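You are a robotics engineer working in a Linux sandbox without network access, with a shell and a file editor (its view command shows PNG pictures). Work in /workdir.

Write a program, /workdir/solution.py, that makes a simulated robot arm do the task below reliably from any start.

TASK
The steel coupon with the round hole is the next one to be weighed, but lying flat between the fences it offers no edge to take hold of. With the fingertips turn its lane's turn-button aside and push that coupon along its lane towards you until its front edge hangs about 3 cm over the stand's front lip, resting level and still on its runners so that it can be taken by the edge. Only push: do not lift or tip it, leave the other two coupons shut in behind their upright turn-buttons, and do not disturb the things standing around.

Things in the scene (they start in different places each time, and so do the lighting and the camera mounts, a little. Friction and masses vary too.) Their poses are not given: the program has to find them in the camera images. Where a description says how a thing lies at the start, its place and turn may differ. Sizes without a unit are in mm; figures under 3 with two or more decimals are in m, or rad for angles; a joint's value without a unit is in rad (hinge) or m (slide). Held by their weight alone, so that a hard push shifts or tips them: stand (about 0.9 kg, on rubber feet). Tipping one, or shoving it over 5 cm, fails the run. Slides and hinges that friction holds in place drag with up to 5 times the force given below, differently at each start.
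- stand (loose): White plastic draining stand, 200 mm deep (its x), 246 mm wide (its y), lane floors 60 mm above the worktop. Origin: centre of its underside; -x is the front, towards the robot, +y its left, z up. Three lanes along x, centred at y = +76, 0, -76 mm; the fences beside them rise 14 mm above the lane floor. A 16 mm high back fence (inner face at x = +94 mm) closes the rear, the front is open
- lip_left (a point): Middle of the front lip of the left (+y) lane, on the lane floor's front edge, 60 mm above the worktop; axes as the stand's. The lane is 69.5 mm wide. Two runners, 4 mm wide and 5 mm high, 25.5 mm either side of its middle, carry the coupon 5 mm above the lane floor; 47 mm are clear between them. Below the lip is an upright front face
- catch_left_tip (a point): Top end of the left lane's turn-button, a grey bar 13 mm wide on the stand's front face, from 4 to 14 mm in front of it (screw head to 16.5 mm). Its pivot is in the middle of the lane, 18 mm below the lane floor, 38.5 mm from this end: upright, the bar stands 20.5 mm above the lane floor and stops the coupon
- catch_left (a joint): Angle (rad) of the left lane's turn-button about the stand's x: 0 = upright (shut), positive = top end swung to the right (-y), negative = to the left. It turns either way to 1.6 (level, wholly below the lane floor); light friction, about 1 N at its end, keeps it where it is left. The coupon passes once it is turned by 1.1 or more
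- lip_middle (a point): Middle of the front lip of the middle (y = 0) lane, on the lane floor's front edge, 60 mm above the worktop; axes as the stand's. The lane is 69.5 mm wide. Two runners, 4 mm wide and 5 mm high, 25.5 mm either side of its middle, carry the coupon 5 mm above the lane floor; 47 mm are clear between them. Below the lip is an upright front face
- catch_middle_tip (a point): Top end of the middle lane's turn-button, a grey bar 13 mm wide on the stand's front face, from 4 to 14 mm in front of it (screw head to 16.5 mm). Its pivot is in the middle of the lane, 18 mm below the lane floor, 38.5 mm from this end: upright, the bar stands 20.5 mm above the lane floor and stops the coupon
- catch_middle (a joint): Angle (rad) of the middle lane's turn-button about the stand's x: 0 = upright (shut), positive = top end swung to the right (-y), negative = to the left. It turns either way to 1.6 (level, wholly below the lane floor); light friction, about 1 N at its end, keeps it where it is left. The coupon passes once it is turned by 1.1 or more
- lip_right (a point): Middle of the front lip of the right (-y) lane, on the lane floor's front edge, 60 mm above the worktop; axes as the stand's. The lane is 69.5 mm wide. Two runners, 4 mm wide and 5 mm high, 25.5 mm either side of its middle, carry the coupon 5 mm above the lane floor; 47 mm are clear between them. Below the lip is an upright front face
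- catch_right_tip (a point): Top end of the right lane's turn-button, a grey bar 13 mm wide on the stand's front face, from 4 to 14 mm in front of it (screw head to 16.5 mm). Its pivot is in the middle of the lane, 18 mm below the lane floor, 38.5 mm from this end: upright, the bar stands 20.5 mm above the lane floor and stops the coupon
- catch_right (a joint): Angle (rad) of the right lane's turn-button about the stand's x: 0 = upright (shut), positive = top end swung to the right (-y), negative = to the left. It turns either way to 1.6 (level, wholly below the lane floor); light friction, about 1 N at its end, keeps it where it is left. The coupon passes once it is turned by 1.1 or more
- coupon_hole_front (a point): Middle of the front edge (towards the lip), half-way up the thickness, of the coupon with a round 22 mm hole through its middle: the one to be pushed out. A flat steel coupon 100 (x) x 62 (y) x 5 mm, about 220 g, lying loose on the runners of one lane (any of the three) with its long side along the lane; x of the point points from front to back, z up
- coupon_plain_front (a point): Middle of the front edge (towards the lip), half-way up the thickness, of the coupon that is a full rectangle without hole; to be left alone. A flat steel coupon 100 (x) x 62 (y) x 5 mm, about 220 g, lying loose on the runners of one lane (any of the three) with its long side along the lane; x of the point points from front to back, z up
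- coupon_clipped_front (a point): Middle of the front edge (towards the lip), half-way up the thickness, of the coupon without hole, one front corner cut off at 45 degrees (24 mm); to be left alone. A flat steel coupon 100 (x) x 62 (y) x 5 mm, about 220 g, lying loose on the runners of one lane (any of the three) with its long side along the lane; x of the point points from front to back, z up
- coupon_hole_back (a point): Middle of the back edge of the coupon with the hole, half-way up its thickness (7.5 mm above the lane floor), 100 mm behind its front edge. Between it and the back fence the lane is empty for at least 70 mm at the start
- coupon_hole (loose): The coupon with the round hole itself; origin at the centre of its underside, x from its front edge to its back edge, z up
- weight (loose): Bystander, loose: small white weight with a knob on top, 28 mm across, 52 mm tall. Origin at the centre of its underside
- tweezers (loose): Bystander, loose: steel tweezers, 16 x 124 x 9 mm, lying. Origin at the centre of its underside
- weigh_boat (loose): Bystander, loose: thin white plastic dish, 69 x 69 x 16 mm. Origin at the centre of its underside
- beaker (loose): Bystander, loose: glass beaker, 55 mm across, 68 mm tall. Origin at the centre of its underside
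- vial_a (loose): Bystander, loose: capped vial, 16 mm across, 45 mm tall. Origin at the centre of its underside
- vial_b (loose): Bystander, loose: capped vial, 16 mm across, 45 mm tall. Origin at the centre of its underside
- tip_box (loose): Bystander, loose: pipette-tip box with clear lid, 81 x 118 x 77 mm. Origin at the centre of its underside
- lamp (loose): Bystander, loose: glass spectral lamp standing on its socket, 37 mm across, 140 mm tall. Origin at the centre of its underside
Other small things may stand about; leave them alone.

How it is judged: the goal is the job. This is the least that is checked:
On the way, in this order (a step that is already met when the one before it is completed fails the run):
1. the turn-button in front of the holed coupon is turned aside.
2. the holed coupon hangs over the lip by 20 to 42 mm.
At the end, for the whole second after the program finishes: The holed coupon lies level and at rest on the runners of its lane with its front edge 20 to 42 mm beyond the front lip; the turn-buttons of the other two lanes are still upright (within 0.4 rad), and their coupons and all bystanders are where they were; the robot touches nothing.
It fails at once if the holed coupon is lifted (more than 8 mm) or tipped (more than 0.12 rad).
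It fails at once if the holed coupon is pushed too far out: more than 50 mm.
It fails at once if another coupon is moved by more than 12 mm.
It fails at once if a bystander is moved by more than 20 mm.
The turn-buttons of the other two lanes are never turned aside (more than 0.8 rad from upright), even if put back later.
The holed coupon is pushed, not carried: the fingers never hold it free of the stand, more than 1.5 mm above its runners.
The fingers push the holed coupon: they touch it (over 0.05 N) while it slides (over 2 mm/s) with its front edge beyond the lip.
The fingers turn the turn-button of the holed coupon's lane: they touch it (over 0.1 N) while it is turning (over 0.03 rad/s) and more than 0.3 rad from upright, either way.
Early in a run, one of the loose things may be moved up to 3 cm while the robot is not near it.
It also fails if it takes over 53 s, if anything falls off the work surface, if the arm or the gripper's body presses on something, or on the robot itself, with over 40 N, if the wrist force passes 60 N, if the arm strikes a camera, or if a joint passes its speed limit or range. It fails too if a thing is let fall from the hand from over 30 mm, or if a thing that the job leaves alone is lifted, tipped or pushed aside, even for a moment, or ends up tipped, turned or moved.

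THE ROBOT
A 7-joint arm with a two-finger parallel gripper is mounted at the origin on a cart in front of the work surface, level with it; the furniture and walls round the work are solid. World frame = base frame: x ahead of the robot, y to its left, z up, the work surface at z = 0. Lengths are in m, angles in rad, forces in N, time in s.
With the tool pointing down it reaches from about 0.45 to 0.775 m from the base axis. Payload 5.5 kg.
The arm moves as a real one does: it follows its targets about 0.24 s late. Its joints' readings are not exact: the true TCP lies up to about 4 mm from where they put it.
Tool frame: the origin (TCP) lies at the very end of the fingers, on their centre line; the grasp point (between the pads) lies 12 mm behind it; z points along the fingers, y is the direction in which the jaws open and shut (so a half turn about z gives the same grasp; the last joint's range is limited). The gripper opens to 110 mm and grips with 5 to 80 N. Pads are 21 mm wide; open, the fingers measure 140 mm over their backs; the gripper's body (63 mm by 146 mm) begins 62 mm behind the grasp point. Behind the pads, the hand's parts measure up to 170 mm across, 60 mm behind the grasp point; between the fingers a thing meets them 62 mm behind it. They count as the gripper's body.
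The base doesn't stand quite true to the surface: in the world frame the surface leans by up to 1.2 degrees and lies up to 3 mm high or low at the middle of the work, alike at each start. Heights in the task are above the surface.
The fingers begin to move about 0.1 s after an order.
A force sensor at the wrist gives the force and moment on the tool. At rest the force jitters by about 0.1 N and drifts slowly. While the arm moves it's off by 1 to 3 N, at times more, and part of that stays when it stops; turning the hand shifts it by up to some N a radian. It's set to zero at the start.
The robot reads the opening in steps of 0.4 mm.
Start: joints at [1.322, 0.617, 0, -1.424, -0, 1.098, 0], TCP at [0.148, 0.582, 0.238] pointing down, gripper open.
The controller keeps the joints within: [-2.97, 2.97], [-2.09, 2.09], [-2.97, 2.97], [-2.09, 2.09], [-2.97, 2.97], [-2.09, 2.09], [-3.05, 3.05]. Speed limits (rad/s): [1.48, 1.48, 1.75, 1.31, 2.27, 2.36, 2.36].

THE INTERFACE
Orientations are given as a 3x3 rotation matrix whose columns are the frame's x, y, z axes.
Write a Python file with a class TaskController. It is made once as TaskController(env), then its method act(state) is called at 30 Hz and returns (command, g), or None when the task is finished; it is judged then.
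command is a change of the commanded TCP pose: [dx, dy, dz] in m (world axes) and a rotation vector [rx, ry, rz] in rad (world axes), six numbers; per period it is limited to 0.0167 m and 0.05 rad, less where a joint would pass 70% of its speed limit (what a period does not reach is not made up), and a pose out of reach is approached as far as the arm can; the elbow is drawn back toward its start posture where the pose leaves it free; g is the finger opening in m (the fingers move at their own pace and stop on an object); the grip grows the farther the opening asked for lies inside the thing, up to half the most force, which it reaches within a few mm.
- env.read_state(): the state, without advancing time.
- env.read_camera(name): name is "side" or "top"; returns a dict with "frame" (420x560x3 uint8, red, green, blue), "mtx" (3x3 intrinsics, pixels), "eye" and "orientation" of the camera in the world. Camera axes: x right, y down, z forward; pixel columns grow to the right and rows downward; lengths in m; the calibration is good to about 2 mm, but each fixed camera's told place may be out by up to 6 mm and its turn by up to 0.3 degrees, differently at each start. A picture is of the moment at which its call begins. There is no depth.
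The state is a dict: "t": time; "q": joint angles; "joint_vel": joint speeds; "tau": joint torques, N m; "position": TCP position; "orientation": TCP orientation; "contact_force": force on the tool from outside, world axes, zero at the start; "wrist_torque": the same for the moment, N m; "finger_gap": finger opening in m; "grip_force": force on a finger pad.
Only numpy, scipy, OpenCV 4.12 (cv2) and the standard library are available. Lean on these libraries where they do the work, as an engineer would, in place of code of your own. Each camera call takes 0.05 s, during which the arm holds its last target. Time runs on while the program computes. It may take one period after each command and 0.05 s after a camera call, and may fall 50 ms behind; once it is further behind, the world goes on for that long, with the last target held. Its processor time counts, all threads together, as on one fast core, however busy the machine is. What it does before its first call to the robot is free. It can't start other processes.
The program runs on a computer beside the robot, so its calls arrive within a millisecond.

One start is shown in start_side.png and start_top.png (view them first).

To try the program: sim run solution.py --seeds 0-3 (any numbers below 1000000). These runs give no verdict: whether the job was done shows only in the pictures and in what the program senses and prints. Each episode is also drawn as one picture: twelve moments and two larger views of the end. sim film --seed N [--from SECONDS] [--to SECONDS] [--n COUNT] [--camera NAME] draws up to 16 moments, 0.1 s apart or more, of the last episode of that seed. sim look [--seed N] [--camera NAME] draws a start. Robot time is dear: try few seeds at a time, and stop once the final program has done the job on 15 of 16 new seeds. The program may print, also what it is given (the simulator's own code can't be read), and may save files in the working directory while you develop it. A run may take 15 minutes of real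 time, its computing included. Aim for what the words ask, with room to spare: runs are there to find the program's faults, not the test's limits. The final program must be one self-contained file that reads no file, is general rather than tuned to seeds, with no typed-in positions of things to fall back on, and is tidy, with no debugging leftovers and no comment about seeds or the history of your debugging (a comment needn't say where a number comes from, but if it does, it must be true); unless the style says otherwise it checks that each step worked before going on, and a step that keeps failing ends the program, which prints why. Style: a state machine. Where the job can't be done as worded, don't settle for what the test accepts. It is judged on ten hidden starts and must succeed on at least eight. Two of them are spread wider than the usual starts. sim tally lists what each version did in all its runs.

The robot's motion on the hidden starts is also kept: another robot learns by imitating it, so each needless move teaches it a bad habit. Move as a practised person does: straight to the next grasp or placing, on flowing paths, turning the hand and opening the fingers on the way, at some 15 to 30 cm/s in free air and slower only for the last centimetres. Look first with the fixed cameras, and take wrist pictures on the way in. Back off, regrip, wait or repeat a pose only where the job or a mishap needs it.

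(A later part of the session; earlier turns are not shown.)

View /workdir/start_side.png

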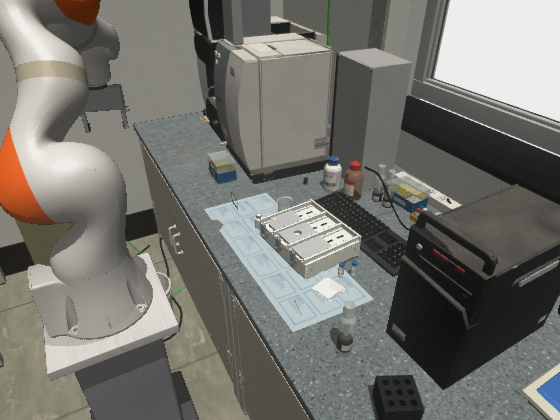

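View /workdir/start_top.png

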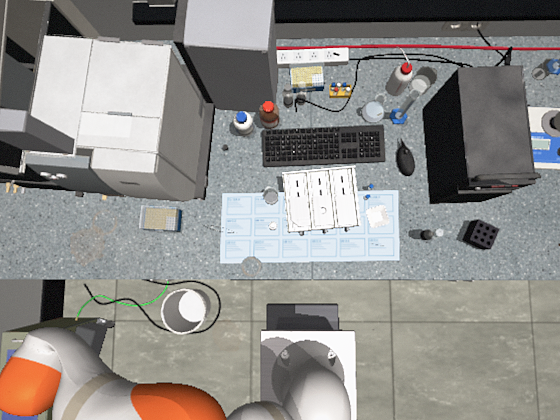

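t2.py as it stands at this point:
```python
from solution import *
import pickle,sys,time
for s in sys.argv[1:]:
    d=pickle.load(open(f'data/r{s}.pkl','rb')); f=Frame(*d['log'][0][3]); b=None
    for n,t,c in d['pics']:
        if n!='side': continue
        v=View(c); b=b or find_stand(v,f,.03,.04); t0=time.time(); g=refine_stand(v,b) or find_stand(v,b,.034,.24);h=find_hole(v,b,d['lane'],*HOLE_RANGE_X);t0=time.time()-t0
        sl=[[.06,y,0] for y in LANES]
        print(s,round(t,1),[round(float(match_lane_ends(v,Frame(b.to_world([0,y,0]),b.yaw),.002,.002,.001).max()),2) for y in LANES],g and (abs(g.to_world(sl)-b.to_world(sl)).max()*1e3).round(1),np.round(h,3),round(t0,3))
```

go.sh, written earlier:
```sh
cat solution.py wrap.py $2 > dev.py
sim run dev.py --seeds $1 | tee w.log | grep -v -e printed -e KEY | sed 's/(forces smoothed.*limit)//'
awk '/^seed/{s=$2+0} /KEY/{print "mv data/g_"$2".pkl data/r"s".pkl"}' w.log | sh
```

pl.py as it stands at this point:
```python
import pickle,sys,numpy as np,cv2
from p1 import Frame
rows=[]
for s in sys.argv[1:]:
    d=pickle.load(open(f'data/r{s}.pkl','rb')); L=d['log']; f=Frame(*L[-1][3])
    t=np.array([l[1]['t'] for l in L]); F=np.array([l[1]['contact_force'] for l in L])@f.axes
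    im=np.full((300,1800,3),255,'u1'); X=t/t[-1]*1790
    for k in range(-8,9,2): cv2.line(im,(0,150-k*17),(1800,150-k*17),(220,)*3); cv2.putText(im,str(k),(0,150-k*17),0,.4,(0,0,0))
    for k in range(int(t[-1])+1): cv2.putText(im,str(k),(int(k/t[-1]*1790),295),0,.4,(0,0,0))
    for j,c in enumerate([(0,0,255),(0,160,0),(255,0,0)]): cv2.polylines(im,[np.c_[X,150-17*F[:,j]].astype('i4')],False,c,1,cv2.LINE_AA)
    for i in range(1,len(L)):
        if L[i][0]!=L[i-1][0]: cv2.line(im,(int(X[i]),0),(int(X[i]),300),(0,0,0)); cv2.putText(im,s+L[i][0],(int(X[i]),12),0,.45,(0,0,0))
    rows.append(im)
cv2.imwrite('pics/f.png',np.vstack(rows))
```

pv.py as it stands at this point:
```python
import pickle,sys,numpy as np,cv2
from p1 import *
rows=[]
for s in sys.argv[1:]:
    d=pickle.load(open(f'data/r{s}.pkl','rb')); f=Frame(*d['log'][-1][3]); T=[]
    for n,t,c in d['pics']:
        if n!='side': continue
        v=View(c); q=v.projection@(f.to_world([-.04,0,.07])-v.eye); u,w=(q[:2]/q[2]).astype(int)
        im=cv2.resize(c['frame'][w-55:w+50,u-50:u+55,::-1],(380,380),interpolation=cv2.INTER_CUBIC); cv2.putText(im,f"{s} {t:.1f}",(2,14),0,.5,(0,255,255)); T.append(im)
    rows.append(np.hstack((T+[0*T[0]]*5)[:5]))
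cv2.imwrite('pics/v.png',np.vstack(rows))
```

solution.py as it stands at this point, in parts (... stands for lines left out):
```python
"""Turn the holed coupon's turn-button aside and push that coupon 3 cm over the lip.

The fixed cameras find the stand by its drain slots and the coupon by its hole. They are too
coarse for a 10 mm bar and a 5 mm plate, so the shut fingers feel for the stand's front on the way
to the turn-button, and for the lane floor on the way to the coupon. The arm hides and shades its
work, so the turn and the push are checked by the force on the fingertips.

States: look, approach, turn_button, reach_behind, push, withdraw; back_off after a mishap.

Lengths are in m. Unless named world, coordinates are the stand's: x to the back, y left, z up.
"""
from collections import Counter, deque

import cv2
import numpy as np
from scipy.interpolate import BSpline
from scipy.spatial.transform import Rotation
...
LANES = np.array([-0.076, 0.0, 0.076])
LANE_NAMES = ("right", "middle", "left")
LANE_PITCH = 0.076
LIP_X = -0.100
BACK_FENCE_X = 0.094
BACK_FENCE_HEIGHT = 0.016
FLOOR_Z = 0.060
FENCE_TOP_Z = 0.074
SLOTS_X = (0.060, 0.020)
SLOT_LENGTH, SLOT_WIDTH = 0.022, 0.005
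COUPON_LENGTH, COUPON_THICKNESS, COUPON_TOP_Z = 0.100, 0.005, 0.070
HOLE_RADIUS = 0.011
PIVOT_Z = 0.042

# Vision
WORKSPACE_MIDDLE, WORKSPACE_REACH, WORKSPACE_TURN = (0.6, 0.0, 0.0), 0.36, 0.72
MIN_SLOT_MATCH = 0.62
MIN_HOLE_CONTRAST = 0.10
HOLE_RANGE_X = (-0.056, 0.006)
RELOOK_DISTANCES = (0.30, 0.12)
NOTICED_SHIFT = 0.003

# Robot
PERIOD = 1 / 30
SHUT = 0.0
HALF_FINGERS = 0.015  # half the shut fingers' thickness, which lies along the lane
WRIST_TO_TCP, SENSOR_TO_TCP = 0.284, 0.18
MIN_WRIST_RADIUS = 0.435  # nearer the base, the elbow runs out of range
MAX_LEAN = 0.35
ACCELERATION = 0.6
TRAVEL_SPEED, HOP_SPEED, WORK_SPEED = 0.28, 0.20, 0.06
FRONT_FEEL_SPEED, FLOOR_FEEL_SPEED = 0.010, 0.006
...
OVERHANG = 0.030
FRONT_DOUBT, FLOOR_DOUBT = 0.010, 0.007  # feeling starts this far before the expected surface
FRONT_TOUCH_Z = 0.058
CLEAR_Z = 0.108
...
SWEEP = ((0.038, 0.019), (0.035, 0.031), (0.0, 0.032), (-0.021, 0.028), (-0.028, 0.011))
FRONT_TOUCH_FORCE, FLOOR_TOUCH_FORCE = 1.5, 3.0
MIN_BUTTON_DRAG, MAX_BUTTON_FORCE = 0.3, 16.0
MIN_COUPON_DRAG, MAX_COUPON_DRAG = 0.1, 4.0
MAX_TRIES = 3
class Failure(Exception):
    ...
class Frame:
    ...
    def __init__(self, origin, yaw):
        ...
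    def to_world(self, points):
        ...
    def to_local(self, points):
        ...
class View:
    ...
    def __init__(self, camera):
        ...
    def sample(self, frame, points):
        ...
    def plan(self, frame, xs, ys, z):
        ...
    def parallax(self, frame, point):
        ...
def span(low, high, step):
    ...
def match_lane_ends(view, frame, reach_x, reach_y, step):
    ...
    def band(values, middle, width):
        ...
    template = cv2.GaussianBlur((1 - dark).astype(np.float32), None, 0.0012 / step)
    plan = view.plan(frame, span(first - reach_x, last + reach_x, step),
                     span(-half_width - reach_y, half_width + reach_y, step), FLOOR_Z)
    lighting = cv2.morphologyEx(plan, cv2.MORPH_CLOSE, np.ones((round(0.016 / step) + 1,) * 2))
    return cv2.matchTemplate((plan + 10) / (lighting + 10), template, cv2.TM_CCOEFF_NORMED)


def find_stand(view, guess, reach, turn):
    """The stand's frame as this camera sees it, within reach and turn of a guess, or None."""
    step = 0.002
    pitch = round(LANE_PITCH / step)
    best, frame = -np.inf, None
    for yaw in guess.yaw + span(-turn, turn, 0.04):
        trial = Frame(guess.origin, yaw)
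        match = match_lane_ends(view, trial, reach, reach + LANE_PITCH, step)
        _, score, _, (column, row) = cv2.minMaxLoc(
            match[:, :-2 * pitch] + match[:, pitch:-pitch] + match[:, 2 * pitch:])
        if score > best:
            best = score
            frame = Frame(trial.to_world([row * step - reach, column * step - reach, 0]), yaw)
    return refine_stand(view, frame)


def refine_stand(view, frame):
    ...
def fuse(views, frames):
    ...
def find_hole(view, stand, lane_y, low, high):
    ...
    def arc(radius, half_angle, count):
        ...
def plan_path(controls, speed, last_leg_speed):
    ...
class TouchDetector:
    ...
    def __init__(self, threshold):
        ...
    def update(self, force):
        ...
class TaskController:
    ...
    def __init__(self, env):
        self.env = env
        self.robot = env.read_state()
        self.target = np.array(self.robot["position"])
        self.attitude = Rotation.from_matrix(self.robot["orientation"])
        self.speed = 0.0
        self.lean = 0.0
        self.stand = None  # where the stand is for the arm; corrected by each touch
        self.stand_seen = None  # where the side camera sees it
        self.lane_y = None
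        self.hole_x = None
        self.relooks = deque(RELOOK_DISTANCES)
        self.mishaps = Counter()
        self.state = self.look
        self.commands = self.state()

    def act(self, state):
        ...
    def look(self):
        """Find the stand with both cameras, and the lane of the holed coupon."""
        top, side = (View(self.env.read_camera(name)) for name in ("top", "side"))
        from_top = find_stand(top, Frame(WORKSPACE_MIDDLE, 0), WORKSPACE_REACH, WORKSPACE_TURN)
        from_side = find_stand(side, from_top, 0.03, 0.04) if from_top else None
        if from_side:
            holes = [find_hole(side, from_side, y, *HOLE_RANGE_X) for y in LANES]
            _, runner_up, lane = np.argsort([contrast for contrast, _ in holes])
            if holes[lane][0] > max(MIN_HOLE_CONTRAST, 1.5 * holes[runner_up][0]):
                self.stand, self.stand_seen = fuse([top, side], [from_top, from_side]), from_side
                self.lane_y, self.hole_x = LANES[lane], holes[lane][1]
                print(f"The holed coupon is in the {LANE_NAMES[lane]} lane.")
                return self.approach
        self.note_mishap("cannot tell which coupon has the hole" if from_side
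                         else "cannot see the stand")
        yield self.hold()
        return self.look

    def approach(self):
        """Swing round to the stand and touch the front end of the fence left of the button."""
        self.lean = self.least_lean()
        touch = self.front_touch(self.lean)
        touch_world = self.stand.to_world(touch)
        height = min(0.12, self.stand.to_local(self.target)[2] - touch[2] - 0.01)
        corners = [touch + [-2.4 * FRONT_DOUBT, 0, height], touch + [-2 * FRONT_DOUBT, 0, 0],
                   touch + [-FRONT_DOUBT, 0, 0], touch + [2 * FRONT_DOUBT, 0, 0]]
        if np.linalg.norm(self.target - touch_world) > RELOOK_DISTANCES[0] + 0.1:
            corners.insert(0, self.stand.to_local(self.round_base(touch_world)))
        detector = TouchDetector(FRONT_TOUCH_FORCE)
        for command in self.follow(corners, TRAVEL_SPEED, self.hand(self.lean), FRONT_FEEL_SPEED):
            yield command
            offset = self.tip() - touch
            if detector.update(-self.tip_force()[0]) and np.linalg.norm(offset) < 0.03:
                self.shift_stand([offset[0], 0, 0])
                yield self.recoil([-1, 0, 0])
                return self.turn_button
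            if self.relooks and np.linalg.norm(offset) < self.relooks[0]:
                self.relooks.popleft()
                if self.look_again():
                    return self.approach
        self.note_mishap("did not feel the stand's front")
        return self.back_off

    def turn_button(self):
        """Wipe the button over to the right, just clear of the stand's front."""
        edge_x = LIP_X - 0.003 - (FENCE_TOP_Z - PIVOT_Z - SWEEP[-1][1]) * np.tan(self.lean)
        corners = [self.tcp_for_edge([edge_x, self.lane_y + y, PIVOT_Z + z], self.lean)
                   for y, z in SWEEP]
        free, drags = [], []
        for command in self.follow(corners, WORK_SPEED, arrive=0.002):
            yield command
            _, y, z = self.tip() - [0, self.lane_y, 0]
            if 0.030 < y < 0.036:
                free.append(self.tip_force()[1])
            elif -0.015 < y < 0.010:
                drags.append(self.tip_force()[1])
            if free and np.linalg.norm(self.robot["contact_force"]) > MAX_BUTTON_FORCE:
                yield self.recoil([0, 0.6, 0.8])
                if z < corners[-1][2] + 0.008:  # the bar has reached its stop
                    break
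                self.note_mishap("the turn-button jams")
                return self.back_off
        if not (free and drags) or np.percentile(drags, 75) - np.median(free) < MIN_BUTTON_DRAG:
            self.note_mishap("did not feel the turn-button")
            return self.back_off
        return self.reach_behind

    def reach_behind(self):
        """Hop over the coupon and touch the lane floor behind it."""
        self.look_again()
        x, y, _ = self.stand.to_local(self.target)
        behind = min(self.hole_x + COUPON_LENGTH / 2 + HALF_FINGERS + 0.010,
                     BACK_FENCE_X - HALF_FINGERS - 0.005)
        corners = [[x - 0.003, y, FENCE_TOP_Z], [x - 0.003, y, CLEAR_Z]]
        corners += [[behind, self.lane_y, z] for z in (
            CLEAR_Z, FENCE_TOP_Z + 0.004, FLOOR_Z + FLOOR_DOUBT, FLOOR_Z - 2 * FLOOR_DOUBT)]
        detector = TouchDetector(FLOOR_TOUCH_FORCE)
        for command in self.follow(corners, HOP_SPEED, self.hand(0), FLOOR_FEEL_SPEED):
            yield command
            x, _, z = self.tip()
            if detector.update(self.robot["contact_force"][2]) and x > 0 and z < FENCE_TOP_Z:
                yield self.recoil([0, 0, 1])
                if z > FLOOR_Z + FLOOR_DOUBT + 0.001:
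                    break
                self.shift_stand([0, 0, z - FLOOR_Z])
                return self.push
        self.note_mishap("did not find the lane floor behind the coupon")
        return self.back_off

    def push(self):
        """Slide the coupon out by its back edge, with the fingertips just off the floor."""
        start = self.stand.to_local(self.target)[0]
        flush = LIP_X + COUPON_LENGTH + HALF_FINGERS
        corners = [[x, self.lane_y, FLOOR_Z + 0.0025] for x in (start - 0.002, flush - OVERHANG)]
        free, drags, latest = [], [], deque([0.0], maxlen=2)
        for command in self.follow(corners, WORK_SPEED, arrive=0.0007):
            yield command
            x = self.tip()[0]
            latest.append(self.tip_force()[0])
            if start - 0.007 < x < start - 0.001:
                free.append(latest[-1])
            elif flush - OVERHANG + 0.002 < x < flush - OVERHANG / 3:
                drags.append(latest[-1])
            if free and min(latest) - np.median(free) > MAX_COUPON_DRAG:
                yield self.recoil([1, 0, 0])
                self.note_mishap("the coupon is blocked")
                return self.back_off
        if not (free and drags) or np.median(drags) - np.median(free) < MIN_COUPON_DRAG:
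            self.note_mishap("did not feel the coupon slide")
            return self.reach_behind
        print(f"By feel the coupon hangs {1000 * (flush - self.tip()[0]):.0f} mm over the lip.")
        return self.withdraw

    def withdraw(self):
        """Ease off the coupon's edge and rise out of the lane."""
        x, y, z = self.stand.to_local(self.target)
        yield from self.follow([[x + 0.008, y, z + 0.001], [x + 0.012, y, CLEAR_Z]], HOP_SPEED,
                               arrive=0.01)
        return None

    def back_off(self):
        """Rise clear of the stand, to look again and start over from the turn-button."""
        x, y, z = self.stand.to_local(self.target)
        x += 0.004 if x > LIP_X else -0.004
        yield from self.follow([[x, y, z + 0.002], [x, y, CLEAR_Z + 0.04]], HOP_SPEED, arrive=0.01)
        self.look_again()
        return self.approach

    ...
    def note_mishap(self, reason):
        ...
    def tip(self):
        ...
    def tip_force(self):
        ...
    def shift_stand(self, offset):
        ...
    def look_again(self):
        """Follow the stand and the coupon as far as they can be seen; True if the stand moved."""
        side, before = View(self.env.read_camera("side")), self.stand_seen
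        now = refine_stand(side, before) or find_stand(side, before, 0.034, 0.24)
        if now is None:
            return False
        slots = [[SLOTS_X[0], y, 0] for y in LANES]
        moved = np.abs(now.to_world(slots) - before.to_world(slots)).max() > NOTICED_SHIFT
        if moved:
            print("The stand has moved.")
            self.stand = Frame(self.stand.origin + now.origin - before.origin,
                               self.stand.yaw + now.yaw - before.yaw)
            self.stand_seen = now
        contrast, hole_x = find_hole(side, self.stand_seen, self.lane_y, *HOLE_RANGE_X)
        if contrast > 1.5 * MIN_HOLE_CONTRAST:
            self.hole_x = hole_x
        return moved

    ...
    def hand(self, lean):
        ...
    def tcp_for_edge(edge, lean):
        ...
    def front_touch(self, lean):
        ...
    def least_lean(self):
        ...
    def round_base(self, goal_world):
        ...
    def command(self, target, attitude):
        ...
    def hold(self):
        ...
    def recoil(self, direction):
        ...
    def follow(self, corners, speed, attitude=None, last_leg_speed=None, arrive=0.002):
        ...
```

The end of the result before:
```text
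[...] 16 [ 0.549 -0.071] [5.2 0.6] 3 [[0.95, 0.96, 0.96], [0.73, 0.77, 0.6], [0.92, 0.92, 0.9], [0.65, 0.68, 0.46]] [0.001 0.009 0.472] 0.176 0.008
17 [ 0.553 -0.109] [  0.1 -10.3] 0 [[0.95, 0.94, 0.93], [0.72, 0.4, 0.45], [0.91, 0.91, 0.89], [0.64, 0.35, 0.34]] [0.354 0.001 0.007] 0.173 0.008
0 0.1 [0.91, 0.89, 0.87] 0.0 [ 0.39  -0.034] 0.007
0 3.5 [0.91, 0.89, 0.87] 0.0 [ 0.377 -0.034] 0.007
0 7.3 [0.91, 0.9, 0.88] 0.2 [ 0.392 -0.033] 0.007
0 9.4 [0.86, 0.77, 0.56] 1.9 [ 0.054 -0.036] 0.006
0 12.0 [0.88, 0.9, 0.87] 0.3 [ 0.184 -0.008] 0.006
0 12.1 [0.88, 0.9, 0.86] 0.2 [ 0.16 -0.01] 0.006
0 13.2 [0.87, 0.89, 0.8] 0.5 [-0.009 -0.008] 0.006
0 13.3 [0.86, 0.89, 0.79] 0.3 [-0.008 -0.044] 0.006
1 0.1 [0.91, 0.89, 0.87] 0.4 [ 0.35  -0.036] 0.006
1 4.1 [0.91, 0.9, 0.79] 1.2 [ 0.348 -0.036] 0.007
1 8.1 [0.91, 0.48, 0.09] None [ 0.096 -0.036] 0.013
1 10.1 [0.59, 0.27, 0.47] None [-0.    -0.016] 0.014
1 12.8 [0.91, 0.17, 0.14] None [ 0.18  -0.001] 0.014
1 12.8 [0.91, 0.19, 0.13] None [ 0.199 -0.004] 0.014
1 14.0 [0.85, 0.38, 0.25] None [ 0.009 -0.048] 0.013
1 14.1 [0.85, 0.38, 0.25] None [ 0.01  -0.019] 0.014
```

```bash
cd /workdir; python3 - <<'E'
s=open('solution.py').read()
def R(a,b):
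    global s
    assert s.count(a)==1,a
    s=s.replace(a,b)
R("MIN_SLOT_MATCH = 0.62","MIN_SLOT_MATCH = 0.70")
R("refine_stand(side, before) or find_stand","find_stand")
R("""        if contrast > 1.5 * MIN_HOLE_CONTRAST:
            self.hole_x = hole_x
""","""        if contrast > 1.5 * MIN_HOLE_CONTRAST:
            self.hole_x = max(self.hole_x, hole_x)  # too far back is the harmless error
""")
R("        self.hole_x = None\n","        self.hole_x = None\n        self.button_turned = False\n")
R("elif -0.015 < y < 0.010:","elif y < 0.010:")
R("""            return self.back_off
        return self.reach_behind
""","""            return self.back_off
        self.button_turned = True
        self.look_again()
        return self.reach_behind
""")
R("""        self.look_again()
        x, y, _ = self.stand.to_local(self.target)
""","""        x, y, z = self.stand.to_local(self.target)
""")
R("[x - 0.003, y, CLEAR_Z]]\n","[x - 0.003, y, CLEAR_Z]] if z < CLEAR_Z else []\n")
R("""                self.note_mishap("the coupon is blocked")
""","""                self.note_mishap("the coupon is blocked")
                self.button_turned = False
""")
R("""slide")
            return self.reach_behind""","""slide")
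            return self.back_off""")
R("to look again and start over from the turn-button.","look again, and go back to the step that is still to do.")
R("""        self.look_again()
        return self.approach
""","""        self.look_again()
        return self.reach_behind if self.button_turned else self.approach
""")
open('solution.py','w').write(s)
E
cat > away.py <<'E'

class TaskController(TaskController):
    def withdraw(s):
        yield from super().withdraw()
        return s.away
    def away(s):
        yield from s.follow(s.stand.to_local([s.target+[0,0,.12],[.45,.3,.24],[.2,.55,.24]]),.3,arrive=.02)
E
cat > an.py <<'E'
from solution import *
import pickle,sys
np.set_printoptions(suppress=True,linewidth=200); T=[]
for s in sys.argv[1:]:
    d=pickle.load(open(f'data/r{s}.pkl','rb')); L=d['log']; f0=Frame(*L[0][3]); f=Frame(*L[-1][3]); ly=d['lane']
    N=np.array([l[0] for l in L]); P=f.to_local([l[1]['position'] for l in L]); Rm=np.array([f.axes.T@l[1]['orientation'] for l in L]); q=np.array([l[1]['q'] for l in L])
    TF=np.array([np.cross(l[1]['wrist_torque'],l[1]['orientation'][:,2])@f.axes/.18 for l in L])
    V={n:[View(c) for m,t,c in d['pics'] if m==n] for n in('top','side')}
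    a,b=[find_stand(V['side'][k],f,.04,.08) for k in(0,-1)]; ok=b is not None; b=b or a
    h0=find_hole(V['side'][0],a,ly,*HOLE_RANGE_X)[1]; c,h=find_hole(V['side'][-1],b,ly,-.095,-.06)
    far=P-.015*Rm[:,:,1]; hop=N=='reach_behind'; over=hop&(far[:,0]>-.1)&(P[:,0]-.015<h0+.053)
    tb=(N=='turn_button')&(P[:,1]-ly<.034); y0=TF[tb][0,1]; i=np.argmax(tb&(TF[:,1]-y0>.5))
    pu=np.where(N=='push')[0][8:]; x0=np.median(TF[pu[:3],0]); j=pu[np.argmax(TF[pu,0]-x0>.25)]
    print(s,'dxz',(f0.to_local(f.origin)*1e3).round(1)[[0,2]],'bar y %.0f F %.1f'%((P[i,1]-ly)*1e3-17,TF[tb,1].max()-y0),'rub %.1f'%np.ptp(TF[tb,0]),'hopz %.0f'%(far[over,2].min()*1e3),'edge %.1f drag %.2f'%((P[j,0]-.065-h0)*1e3,np.median(TF[pu[-15:-5],0])-x0),'q4 %.2f'%q[:,3].min(),'over %.1f (%.2f)'%(-(h+.05)*1e3,c),'stand',ok and ((b.origin-a.origin)[:2]*1e3).round(1),round(b.yaw-a.yaw,3))
    for n in('side','top'):
        cam=[c for m,t,c in d['pics'] if m==n][-1]; v=View(cam); u=v.projection@(f.to_world([-.03,0,.06])-v.eye); u,w=(u[:2]/u[2]).astype(int)
        im=cv2.resize(cam['frame'][w-48:w+48,u-48:u+48,::-1],(320,320),interpolation=cv2.INTER_CUBIC); cv2.putText(im,s,(2,14),0,.5,(0,0,255)); T.append(im)
T+=[0*T[0]]*(-len(T)%6)
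cv2.imwrite('pics/v.png',np.vstack([np.hstack(T[i:i+6]) for i in range(0,len(T),6)]))
E
sh go.sh 9-14 away.py | grep -v drawn; python3 an.py 9 10 11 12 13 14; python3 pl.py 9 11 14
```

View /workdir/pics/f.png

View /workdir/pics/v.png

```text
seed 9: stopped at 0.10 s: the program stopped with an error, or used up its computing time (0.1 s)
  peaks : {'wrist_N': 0.03, 'joint_speed': 0.0}
    Traceback (most recent call last):
      File "/workdir/dev.py", line 519, in act
        s.log.append((s.step.__name__ if s.step else 'end',st,s.target.copy(),f and (f.origin,f.yaw)))
                                         ^^^^^^
    AttributeError: 'TaskController' object has no attribute 'step'
    The holed coupon is in the left lane.
seed 10: stopped at 0.10 s: the program stopped with an error, or used up its computing time (0.1 s)
  peaks : {'wrist_N': 0.03, 'joint_speed': 0.0}
    Traceback (most recent call last):
      File "/workdir/dev.py", line 519, in act
        s.log.append((s.step.__name__ if s.step else 'end',st,s.target.copy(),f and (f.origin,f.yaw)))
                                         ^^^^^^
    AttributeError: 'TaskController' object has no attribute 'step'
    The holed coupon is in the right lane.
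seed 11: stopped at 0.10 s: the program stopped with an error, or used up its computing time (0.1 s)
  peaks : {'wrist_N': 0.03, 'joint_speed': 0.0}
    Traceback (most recent call last):
      File "/workdir/dev.py", line 519, in act
        s.log.append((s.step.__name__ if s.step else 'end',st,s.target.copy(),f and (f.origin,f.yaw)))
                                         ^^^^^^
    AttributeError: 'TaskController' object has no attribute 'step'
    The holed coupon is in the right lane.
seed 12: stopped at 0.10 s: the program stopped with an error, or used up its computing time (0.1 s)
  peaks : {'wrist_N': 0.03, 'joint_speed': 0.0}
    Traceback (most recent call last):
      File "/workdir/dev.py", line 519, in act
        s.log.append((s.step.__name__ if s.step else 'end',st,s.target.copy(),f and (f.origin,f.yaw)))
                                         ^^^^^^
    AttributeError: 'TaskController' object has no attribute 'step'
    The holed coupon is in the left lane.
seed 13: stopped at 0.10 s: the program stopped with an error, or used up its computing time (0.1 s)
  peaks : {'wrist_N': 0.03, 'joint_speed': 0.0}
    Traceback (most recent call last):
      File "/workdir/dev.py", line 519, in act
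        s.log.append((s.step.__name__ if s.step else 'end',st,s.target.copy(),f and (f.origin,f.yaw)))
                                         ^^^^^^
    AttributeError: 'TaskController' object has no attribute 'step'
    The holed coupon is in the left lane.
seed 14: stopped at 0.10 s: the program stopped with an error, or used up its computing time (0.1 s)
  peaks : {'wrist_N': 0.03, 'joint_speed': 0.0}
    Traceback (most recent call last):
      File "/workdir/dev.py", line 519, in act
        s.log.append((s.step.__name__ if s.step else 'end',st,s.target.copy(),f and (f.origin,f.yaw)))
                                         ^^^^^^
    AttributeError: 'TaskController' object has no attribute 'step'
    The holed coupon is in the left lane.
6 run
Traceback (most recent call last):
  File "/workdir/an.py", line 5, in <module>
    d=pickle.load(open(f'data/r{s}.pkl','rb')); L=d['log']; f0=Frame(*L[0][3]); f=Frame(*L[-1][3]); ly=d['lane']
                  ~~~~^^^^^^^^^^^^^^^^^^^^^^^
FileNotFoundError: [Errno 2] No such file or directory: 'data/r9.pkl'
Traceback (most recent call last):
  File "/workdir/pl.py", line 5, in <module>
    d=pickle.load(open(f'data/r{s}.pkl','rb')); L=d['log']; f=Frame(*L[-1][3])
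                  ~~~~^^^^^^^^^^^^^^^^^^^^^^^
FileNotFoundError: [Errno 2] No such file or directory: 'data/r9.pkl'
```

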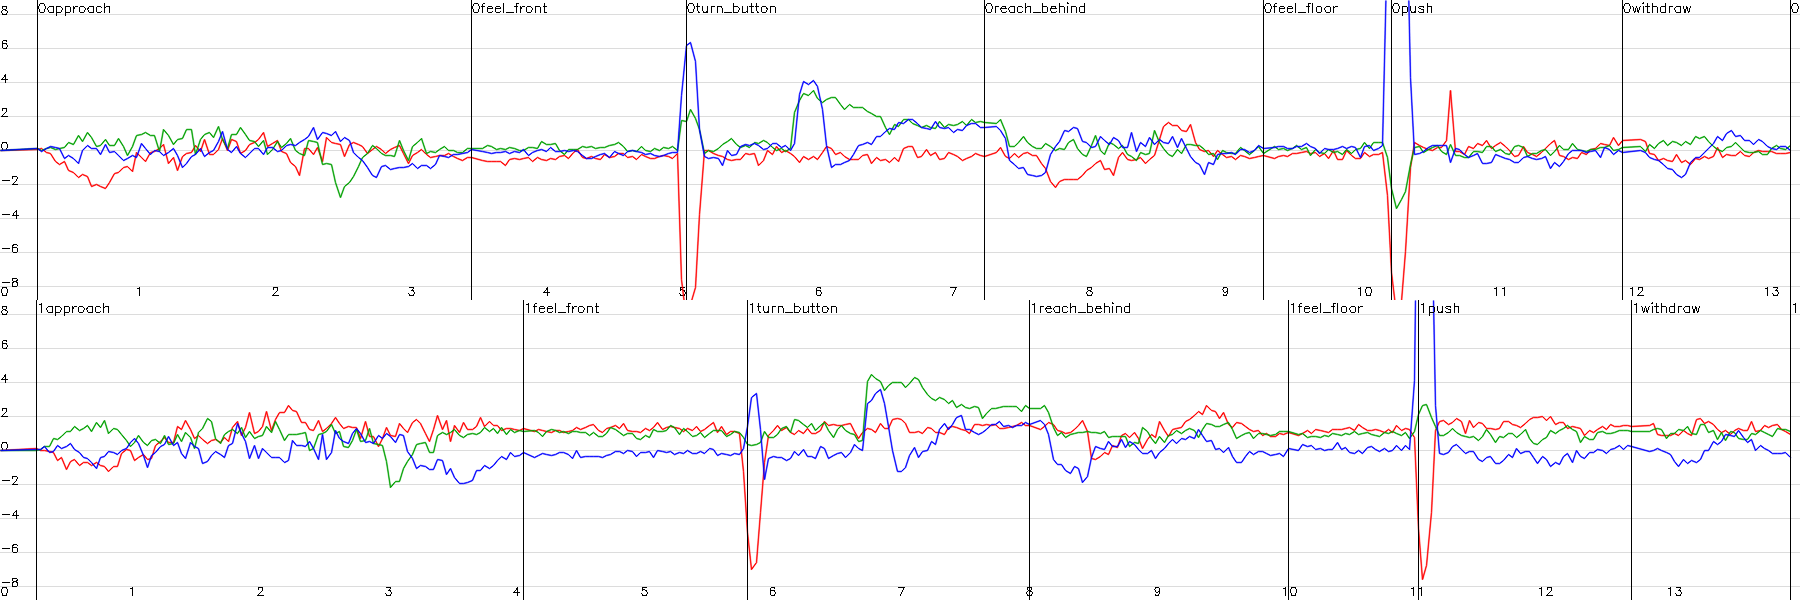

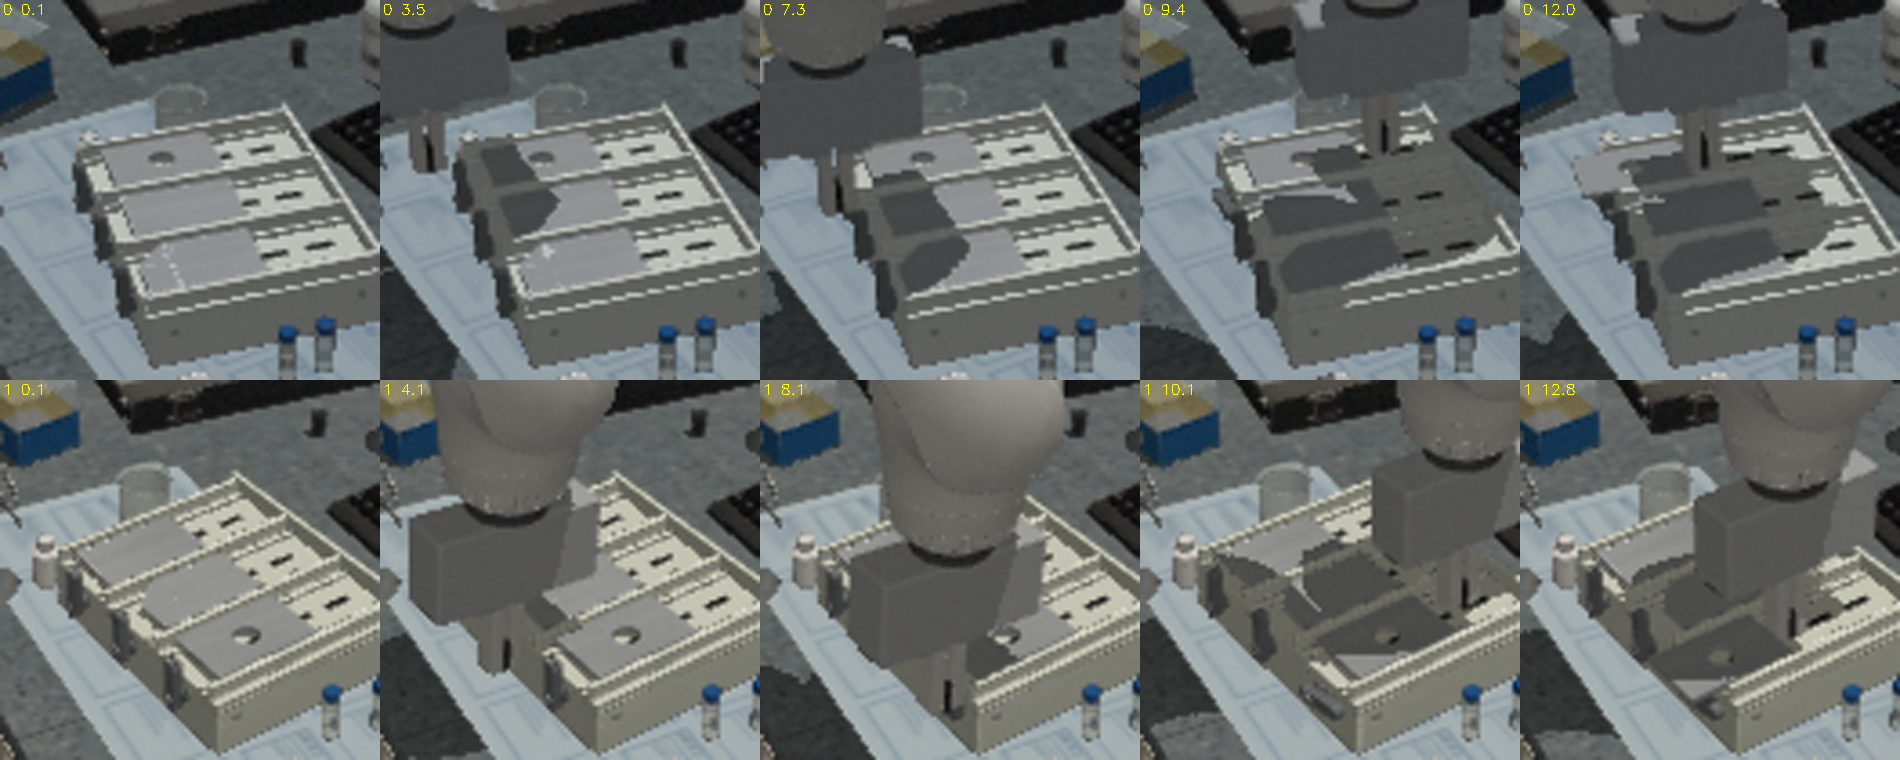

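```bash
cd /workdir; sed -i 's/s\.step/s.state/g' wrap.py; sh go.sh 9-14 away.py | grep -v drawn; python3 an.py 9 10 11 12 13 14; python3 pl.py 9 11 14
```

View /workdir/pics/f.png

View /workdir/pics/v.png

```text
seed 9: ran (15.67 s, 0.19 s of it while the program computed)
  peaks : {'wrist_N': 15.16, 'joint_speed': 0.39}
    The holed coupon is in the left lane.
    By feel the coupon hangs 29 mm over the lip.
seed 10: ran (17.57 s, 0.16 s of it while the program computed)
  peaks : {'wrist_N': 13.21, 'joint_speed': 0.49}
    The holed coupon is in the right lane.
    By feel the coupon hangs 29 mm over the lip.
seed 11: ran (18.15 s, 0.2 s of it while the program computed)
  peaks : {'wrist_N': 14.91, 'joint_speed': 0.46}
    The holed coupon is in the right lane.
    By feel the coupon hangs 29 mm over the lip.
seed 12: ran (15.32 s, 0.2 s of it while the program computed)
  peaks : {'wrist_N': 12.56, 'joint_speed': 0.5}
    The holed coupon is in the left lane.
    By feel the coupon hangs 29 mm over the lip.
seed 13: ran (16.14 s, 0.19 s of it while the program computed)
  peaks : {'wrist_N': 14.92, 'joint_speed': 0.47}
    The holed coupon is in the left lane.
    By feel the coupon hangs 29 mm over the lip.
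seed 14: ran (22.61 s, 0.19 s of it while the program computed)
  peaks : {'wrist_N': 16.76, 'joint_speed': 0.36}
    The holed coupon is in the left lane.
    Trying again: did not feel the coupon slide.
    Trying again: did not feel the coupon slide.
    Gave up in push: did not feel the coupon slide
6 run
9 dxz [0.6 1.4] bar y -6 F 4.8 rub 1.0 hopz 95 edge 0.2 drag 0.34 q4 -2.01 over 30.5 (0.40) stand [0. 0.] 0.0
10 dxz [2.5 0.3] bar y -10 F 2.1 rub 0.5 hopz 95 edge 0.9 drag 0.18 q4 -1.92 over 32.0 (0.21) stand [-0.2  0.2] -0.003
11 dxz [ 6.4 -0.4] bar y -4 F 3.7 rub 0.5 hopz 95 edge -2.9 drag 0.11 q4 -2.02 over 31.0 (0.34) stand [0. 0.] 0.0
12 dxz [4.2 2.1] bar y -6 F 4.7 rub 0.8 hopz 93 edge 0.9 drag 0.21 q4 -1.90 over 31.0 (0.44) stand [0. 0.] 0.0
13 dxz [-0.3  0.8] bar y 1 F 2.0 rub 0.7 hopz 94 edge 0.9 drag 0.11 q4 -2.02 over 31.5 (0.42) stand [0. 0.] 0.0
14 dxz [3.5 0.1] bar y -4 F 3.3 rub 0.4 hopz 96 edge 1.4 drag -0.25 q4 -2.02 over 32.5 (0.17) stand [-0.2 -0.2] 0.003
```

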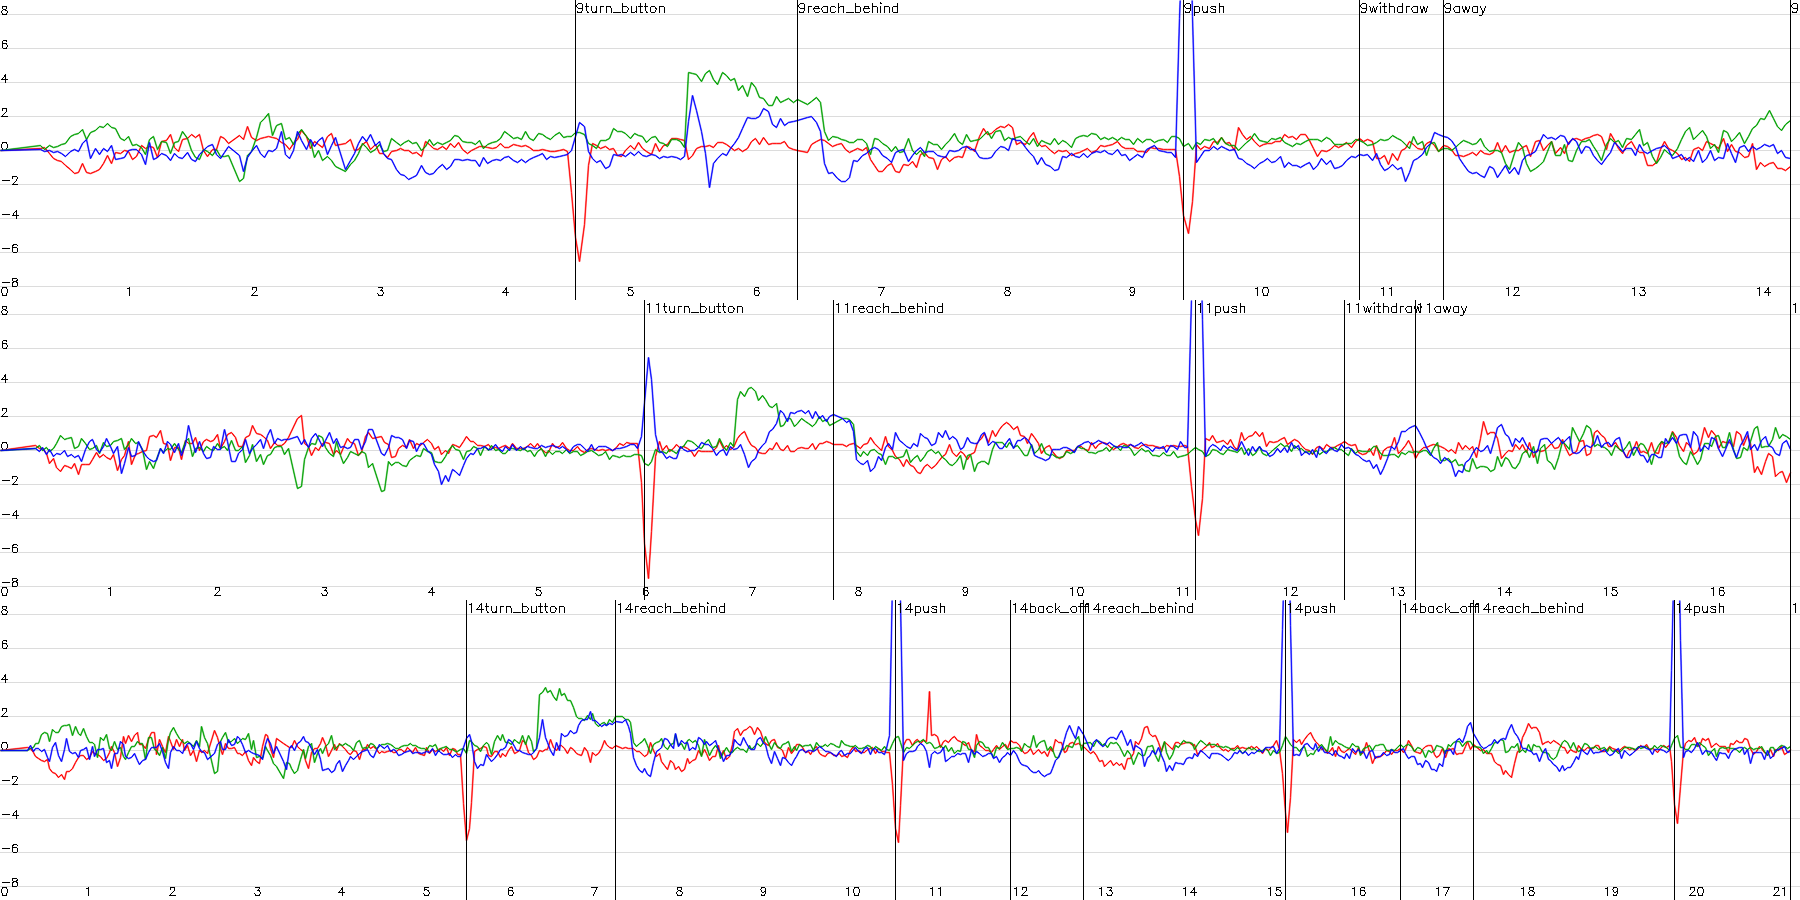

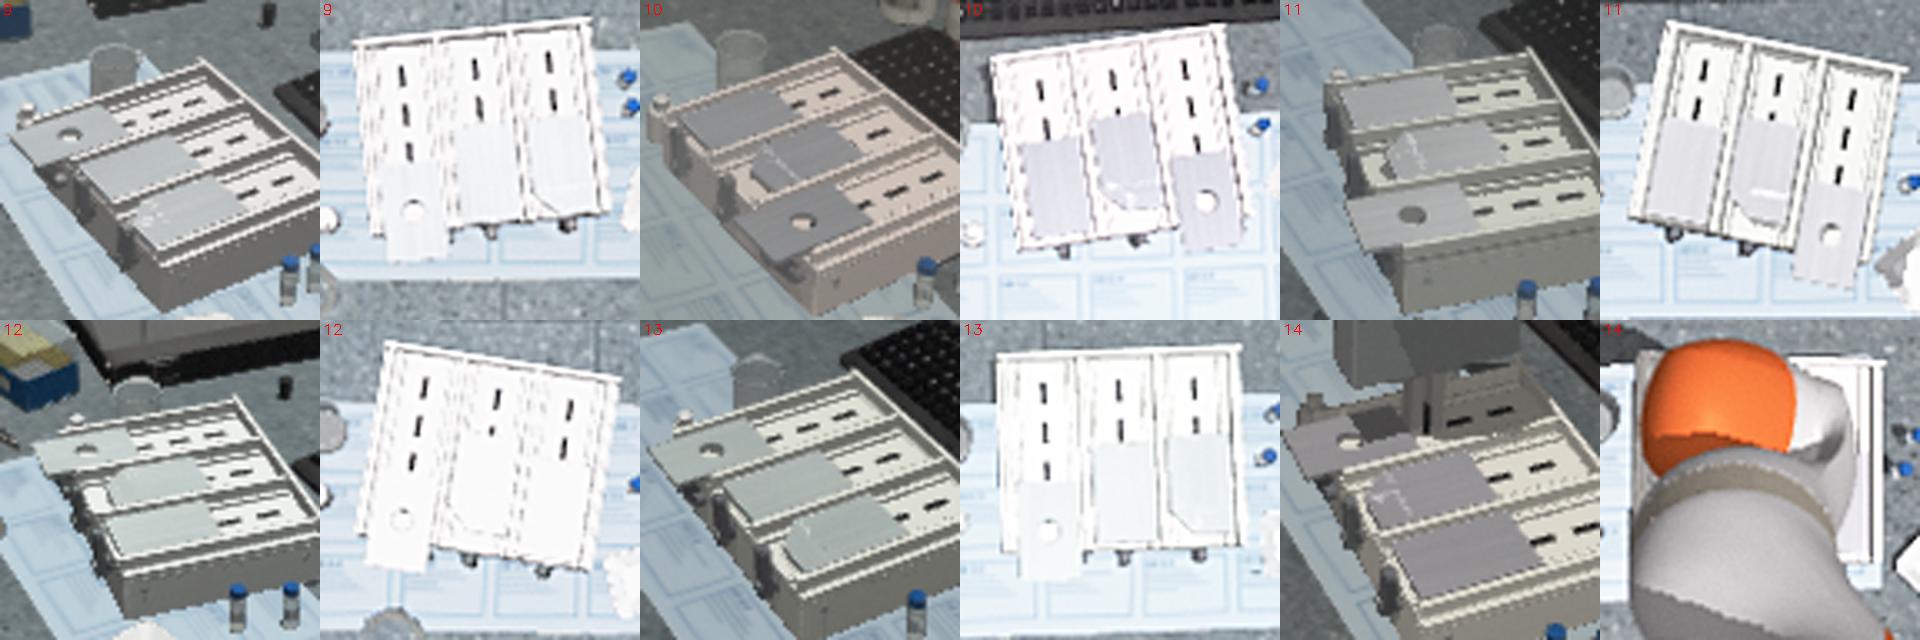

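```bash
cd /workdir; cat > t3.py <<'E'
from solution import *
import pickle,sys
np.set_printoptions(suppress=True,linewidth=330)
for s in sys.argv[1:]:
    L=pickle.load(open(f'data/r{s}.pkl','rb'))['log']; f=Frame(*L[-1][3])
    N=np.array([l[0] for l in L]); i=np.argmax(N=='push')
    TF=np.array([np.cross(l[1]['wrist_torque'],l[1]['orientation'][:,2])@f.axes/.18 for l in L])[:,0]
    b=np.median(TF[i-20:i-2]); print(s,round(TF[i-20:i-2].std(),2),((TF[i+4:i+52]-b)*100).astype(int))
    P=np.array([l[1]['position'] for l in L]); t=np.array([l[1]['t'] for l in L])
    if s in('9','11'):
        print((np.linalg.norm(np.diff(P,axis=0),axis=1)/np.diff(t)*100).round().astype(int)[:340:2]); print((f.to_local(P)[N=='approach'][50:130:5]*1e3).round().T)
E
python3 t3.py 9 10 11 12 13 14; python3 t2.py 9 10 11 12 13 14
```

```text
9 0.03 [  7  18   8  16  17  11  13  11  30  70  53  56  57  62  62  54  53  60  56  60  53  60  58  52  55  56  59  49  36  32  33  34  44  46  47  47  56  60  59  62  56  56 -21 -15  -7 -14  -2  -5]
[ 0  0  1  3  5  9 12 16 20 23 25 26 27 27 28 28 28 28 28 28 28 28 28 28 23 22 24 26 27 27 27 28 28 27 25 22 16 14 15 17 18 17 16 13  9  6  4  3  2  1  1  1  1  1  1  1  1  1  1  1  1  1  1  0  1  2  3  4  4  5  5  5  5  6  6  6  6  6  6  6  6  6  6  6  6  6  5  4  3  2  1  0  2  4  7  9 10  9  8  8 10 13 15 17 18 19 19 20 20
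 20 19 17 14 11  8  8  9  9  7  5  3  2  1  1  1  1  1  1  1  1  1  1  1  1  1  0  1  1  2  4  5  5  6  6  6  6  6  6  6  6  6  5  3  2  1  1  0  0  1  3  5  8 11 12 10  8  5  3  3  4]
[[-148. -144. -142. -141. -140. -139. -138. -135. -131. -127. -125. -123. -122. -120. -118. -117.]
 [ 317.  277.  233.  190.  151.  123.  116.  115.  114.  114.  114.  114.  114.  114.  114.  114.]
 [ 214.  207.  198.  184.  164.  137.  112.   84.   66.   60.   59.   59.   58.   58.   58.   58.]]
10 0.04 [  6  18  13  13   9  11   4  17  82  40  46  37  46  38  41  39  37  38  39  35  41  40  37  41  33  32  35  39  34  31  13  10  13  14  23  24  34  31  37  30  43  37  39  32 -16 -17 -17 -11]
11 0.03 [  7  13  13  10  11  14   8   2   2  12  17  43  35  42  40  44  34  42  36  36  37  33  30  40  42  37  31  25  12  16  13  15  20  20  22  31  37  41  35  43  42  32 -18 -20 -16 -13 -10  -5]
[ 0  0  1  3  6  9 12 16 20 23 25 26 27 27 28 28 28 28 28 28 28 28 28 28 28 28 28 28 28 28 28 28 28 28 28 28 28 23 23 24 26 26 27 27 27 28 27 24 17 15 14 14 16 17 17 15 12  8  5  4  2  2  1  1  1  1  1  1  1  1  1  1  1  1  1  1  1  1  1  1  1  1  1  1  0  0  1  2  3  4  4  5  5  5  6  6  6  6  6  6  6  6  6  6  6  6  6  6  5
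  3  2  1  0  1  3  5  8 10 10  9  8  9 11 14 16 18 19 19 19 20 20 20 18 16 13  9  8  9  9  8  6  4  3  2  1  1  1  1  1  1  1  1  1  1  1  1  1  1  1  1  0  0  1  1  2  4  5  5  6  6]
[[-269. -242. -218. -199. -185. -174. -169. -162. -155. -148. -145. -143. -141. -136. -132. -130.]
 [ 387.  349.  309.  267.  223.  167.  129.   86.   42.   -7.  -27.  -35.  -37.  -38.  -38.  -38.]
 [ 229.  226.  222.  218.  212.  205.  199.  190.  178.  155.  137.  115.   87.   68.   61.   59.]]
12 0.05 [ 11  23   3   8  10   3   3   0 167   2  45  41  38  34  42  42  44  44  34  38  30  36  33  25  11  23   8  15  21  19  30  29  38  38  35  42  39  32 -20 -17 -26 -23  -6 -18 -11  -5   0  -9]
13 0.03 [ 11  15  11  18  15  12  16   3  63  31  48  42  44  39  41  47  42  38  40  37  39  36  28  22  21  12  19  29  24  20  28  26  38  42  42  39  42  41 -15  -8 -12  -8 -15 -10   1  -7   1   0]
14 0.04 [ 14  14  11  17  10  11  12   4 264  51  35  36  29  37  32  35  37  34  28  35  40  39  38  39  34  36  23  20   7  15  14  14   6  19  34  26  34  34  35  34  28  14  -3  -2  -9  -2  -4  -6]
9 0.1 [0.88, 0.85, 0.86] 0.4 [ 0.411 -0.036] 0.008
9 1.9 [0.88, 0.85, 0.87] 0.4 [ 0.409 -0.036] 0.007
9 2.7 [0.88, 0.85, 0.87] 0.4 [ 0.41  -0.036] 0.007
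9 6.4 [0.88, 0.85, 0.86] 0.4 [ 0.383 -0.036] 0.006
9 14.3 [0.88, 0.85, 0.86] 0.4 [ 0.008 -0.046] 0.007
10 0.1 [0.86, 0.82, 0.87] 0.5 [ 0.22  -0.031] 0.008
10 2.7 [0.86, 0.82, 0.87] 0.5 [ 0.222 -0.031] 0.007
10 3.5 [0.86, 0.82, 0.87] 0.5 [ 0.226 -0.031] 0.007
10 7.4 [0.86, 0.52, 0.15] None [ 0.023 -0.056] 0.014
10 16.2 [0.91, 0.82, 0.87] 0.9 [ 0.005 -0.048] 0.007
11 0.1 [0.83, 0.8, 0.81] 0.5 [ 0.358 -0.036] 0.006
11 2.8 [0.83, 0.8, 0.81] 0.5 [ 0.359 -0.036] 0.007
11 3.5 [0.84, 0.8, 0.81] 0.5 [ 0.357 -0.036] 0.006
11 7.8 [0.84, 0.8, 0.76] 0.5 [ 0.365 -0.036] 0.006
11 16.8 [0.84, 0.8, 0.81] 0.5 [ 0.069 -0.009] 0.006
12 0.1 [0.89, 0.89, 0.85] 0.4 [ 0.418 -0.042] 0.007
12 1.6 [0.89, 0.89, 0.85] 0.4 [ 0.418 -0.042] 0.007
12 2.5 [0.9, 0.89, 0.85] 0.4 [ 0.417 -0.042] 0.007
12 6.5 [0.9, 0.89, 0.85] 0.4 [ 0.094 -0.032] 0.007
12 14.0 [0.9, 0.89, 0.85] 0.4 [ 0.039 -0.024] 0.007
13 0.1 [0.91, 0.9, 0.86] 0.4 [ 0.435 -0.043] 0.007
13 2.2 [0.91, 0.9, 0.86] 0.0 [ 0.433 -0.043] 0.007
13 3.1 [0.91, 0.9, 0.86] 0.4 [ 0.436 -0.043] 0.007
13 6.7 [0.91, 0.89, 0.86] 0.4 [ 0.133 -0.041] 0.007
13 14.8 [0.91, 0.89, 0.86] 0.4 [ 0.005 -0.046] 0.007
14 0.1 [0.93, 0.92, 0.91] 0.0 [ 0.295 -0.036] 0.008
14 2.5 [0.93, 0.93, 0.91] 0.0 [ 0.294 -0.036] 0.007
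14 3.3 [0.93, 0.92, 0.91] 0.0 [ 0.297 -0.036] 0.007
14 7.3 [0.93, 0.93, 0.91] 0.4 [ 0.047 -0.054] 0.007
14 12.9 [0.93, 0.93, 0.81] 0.4 [ 0.121 -0.037] 0.007
14 17.5 [0.94, 0.93, 0.8] 0.4 [ 0.121 -0.037] 0.006
14 21.3 [0.93, 0.93, 0.8] 0.4 [ 0.198 -0.003] 0.006
```

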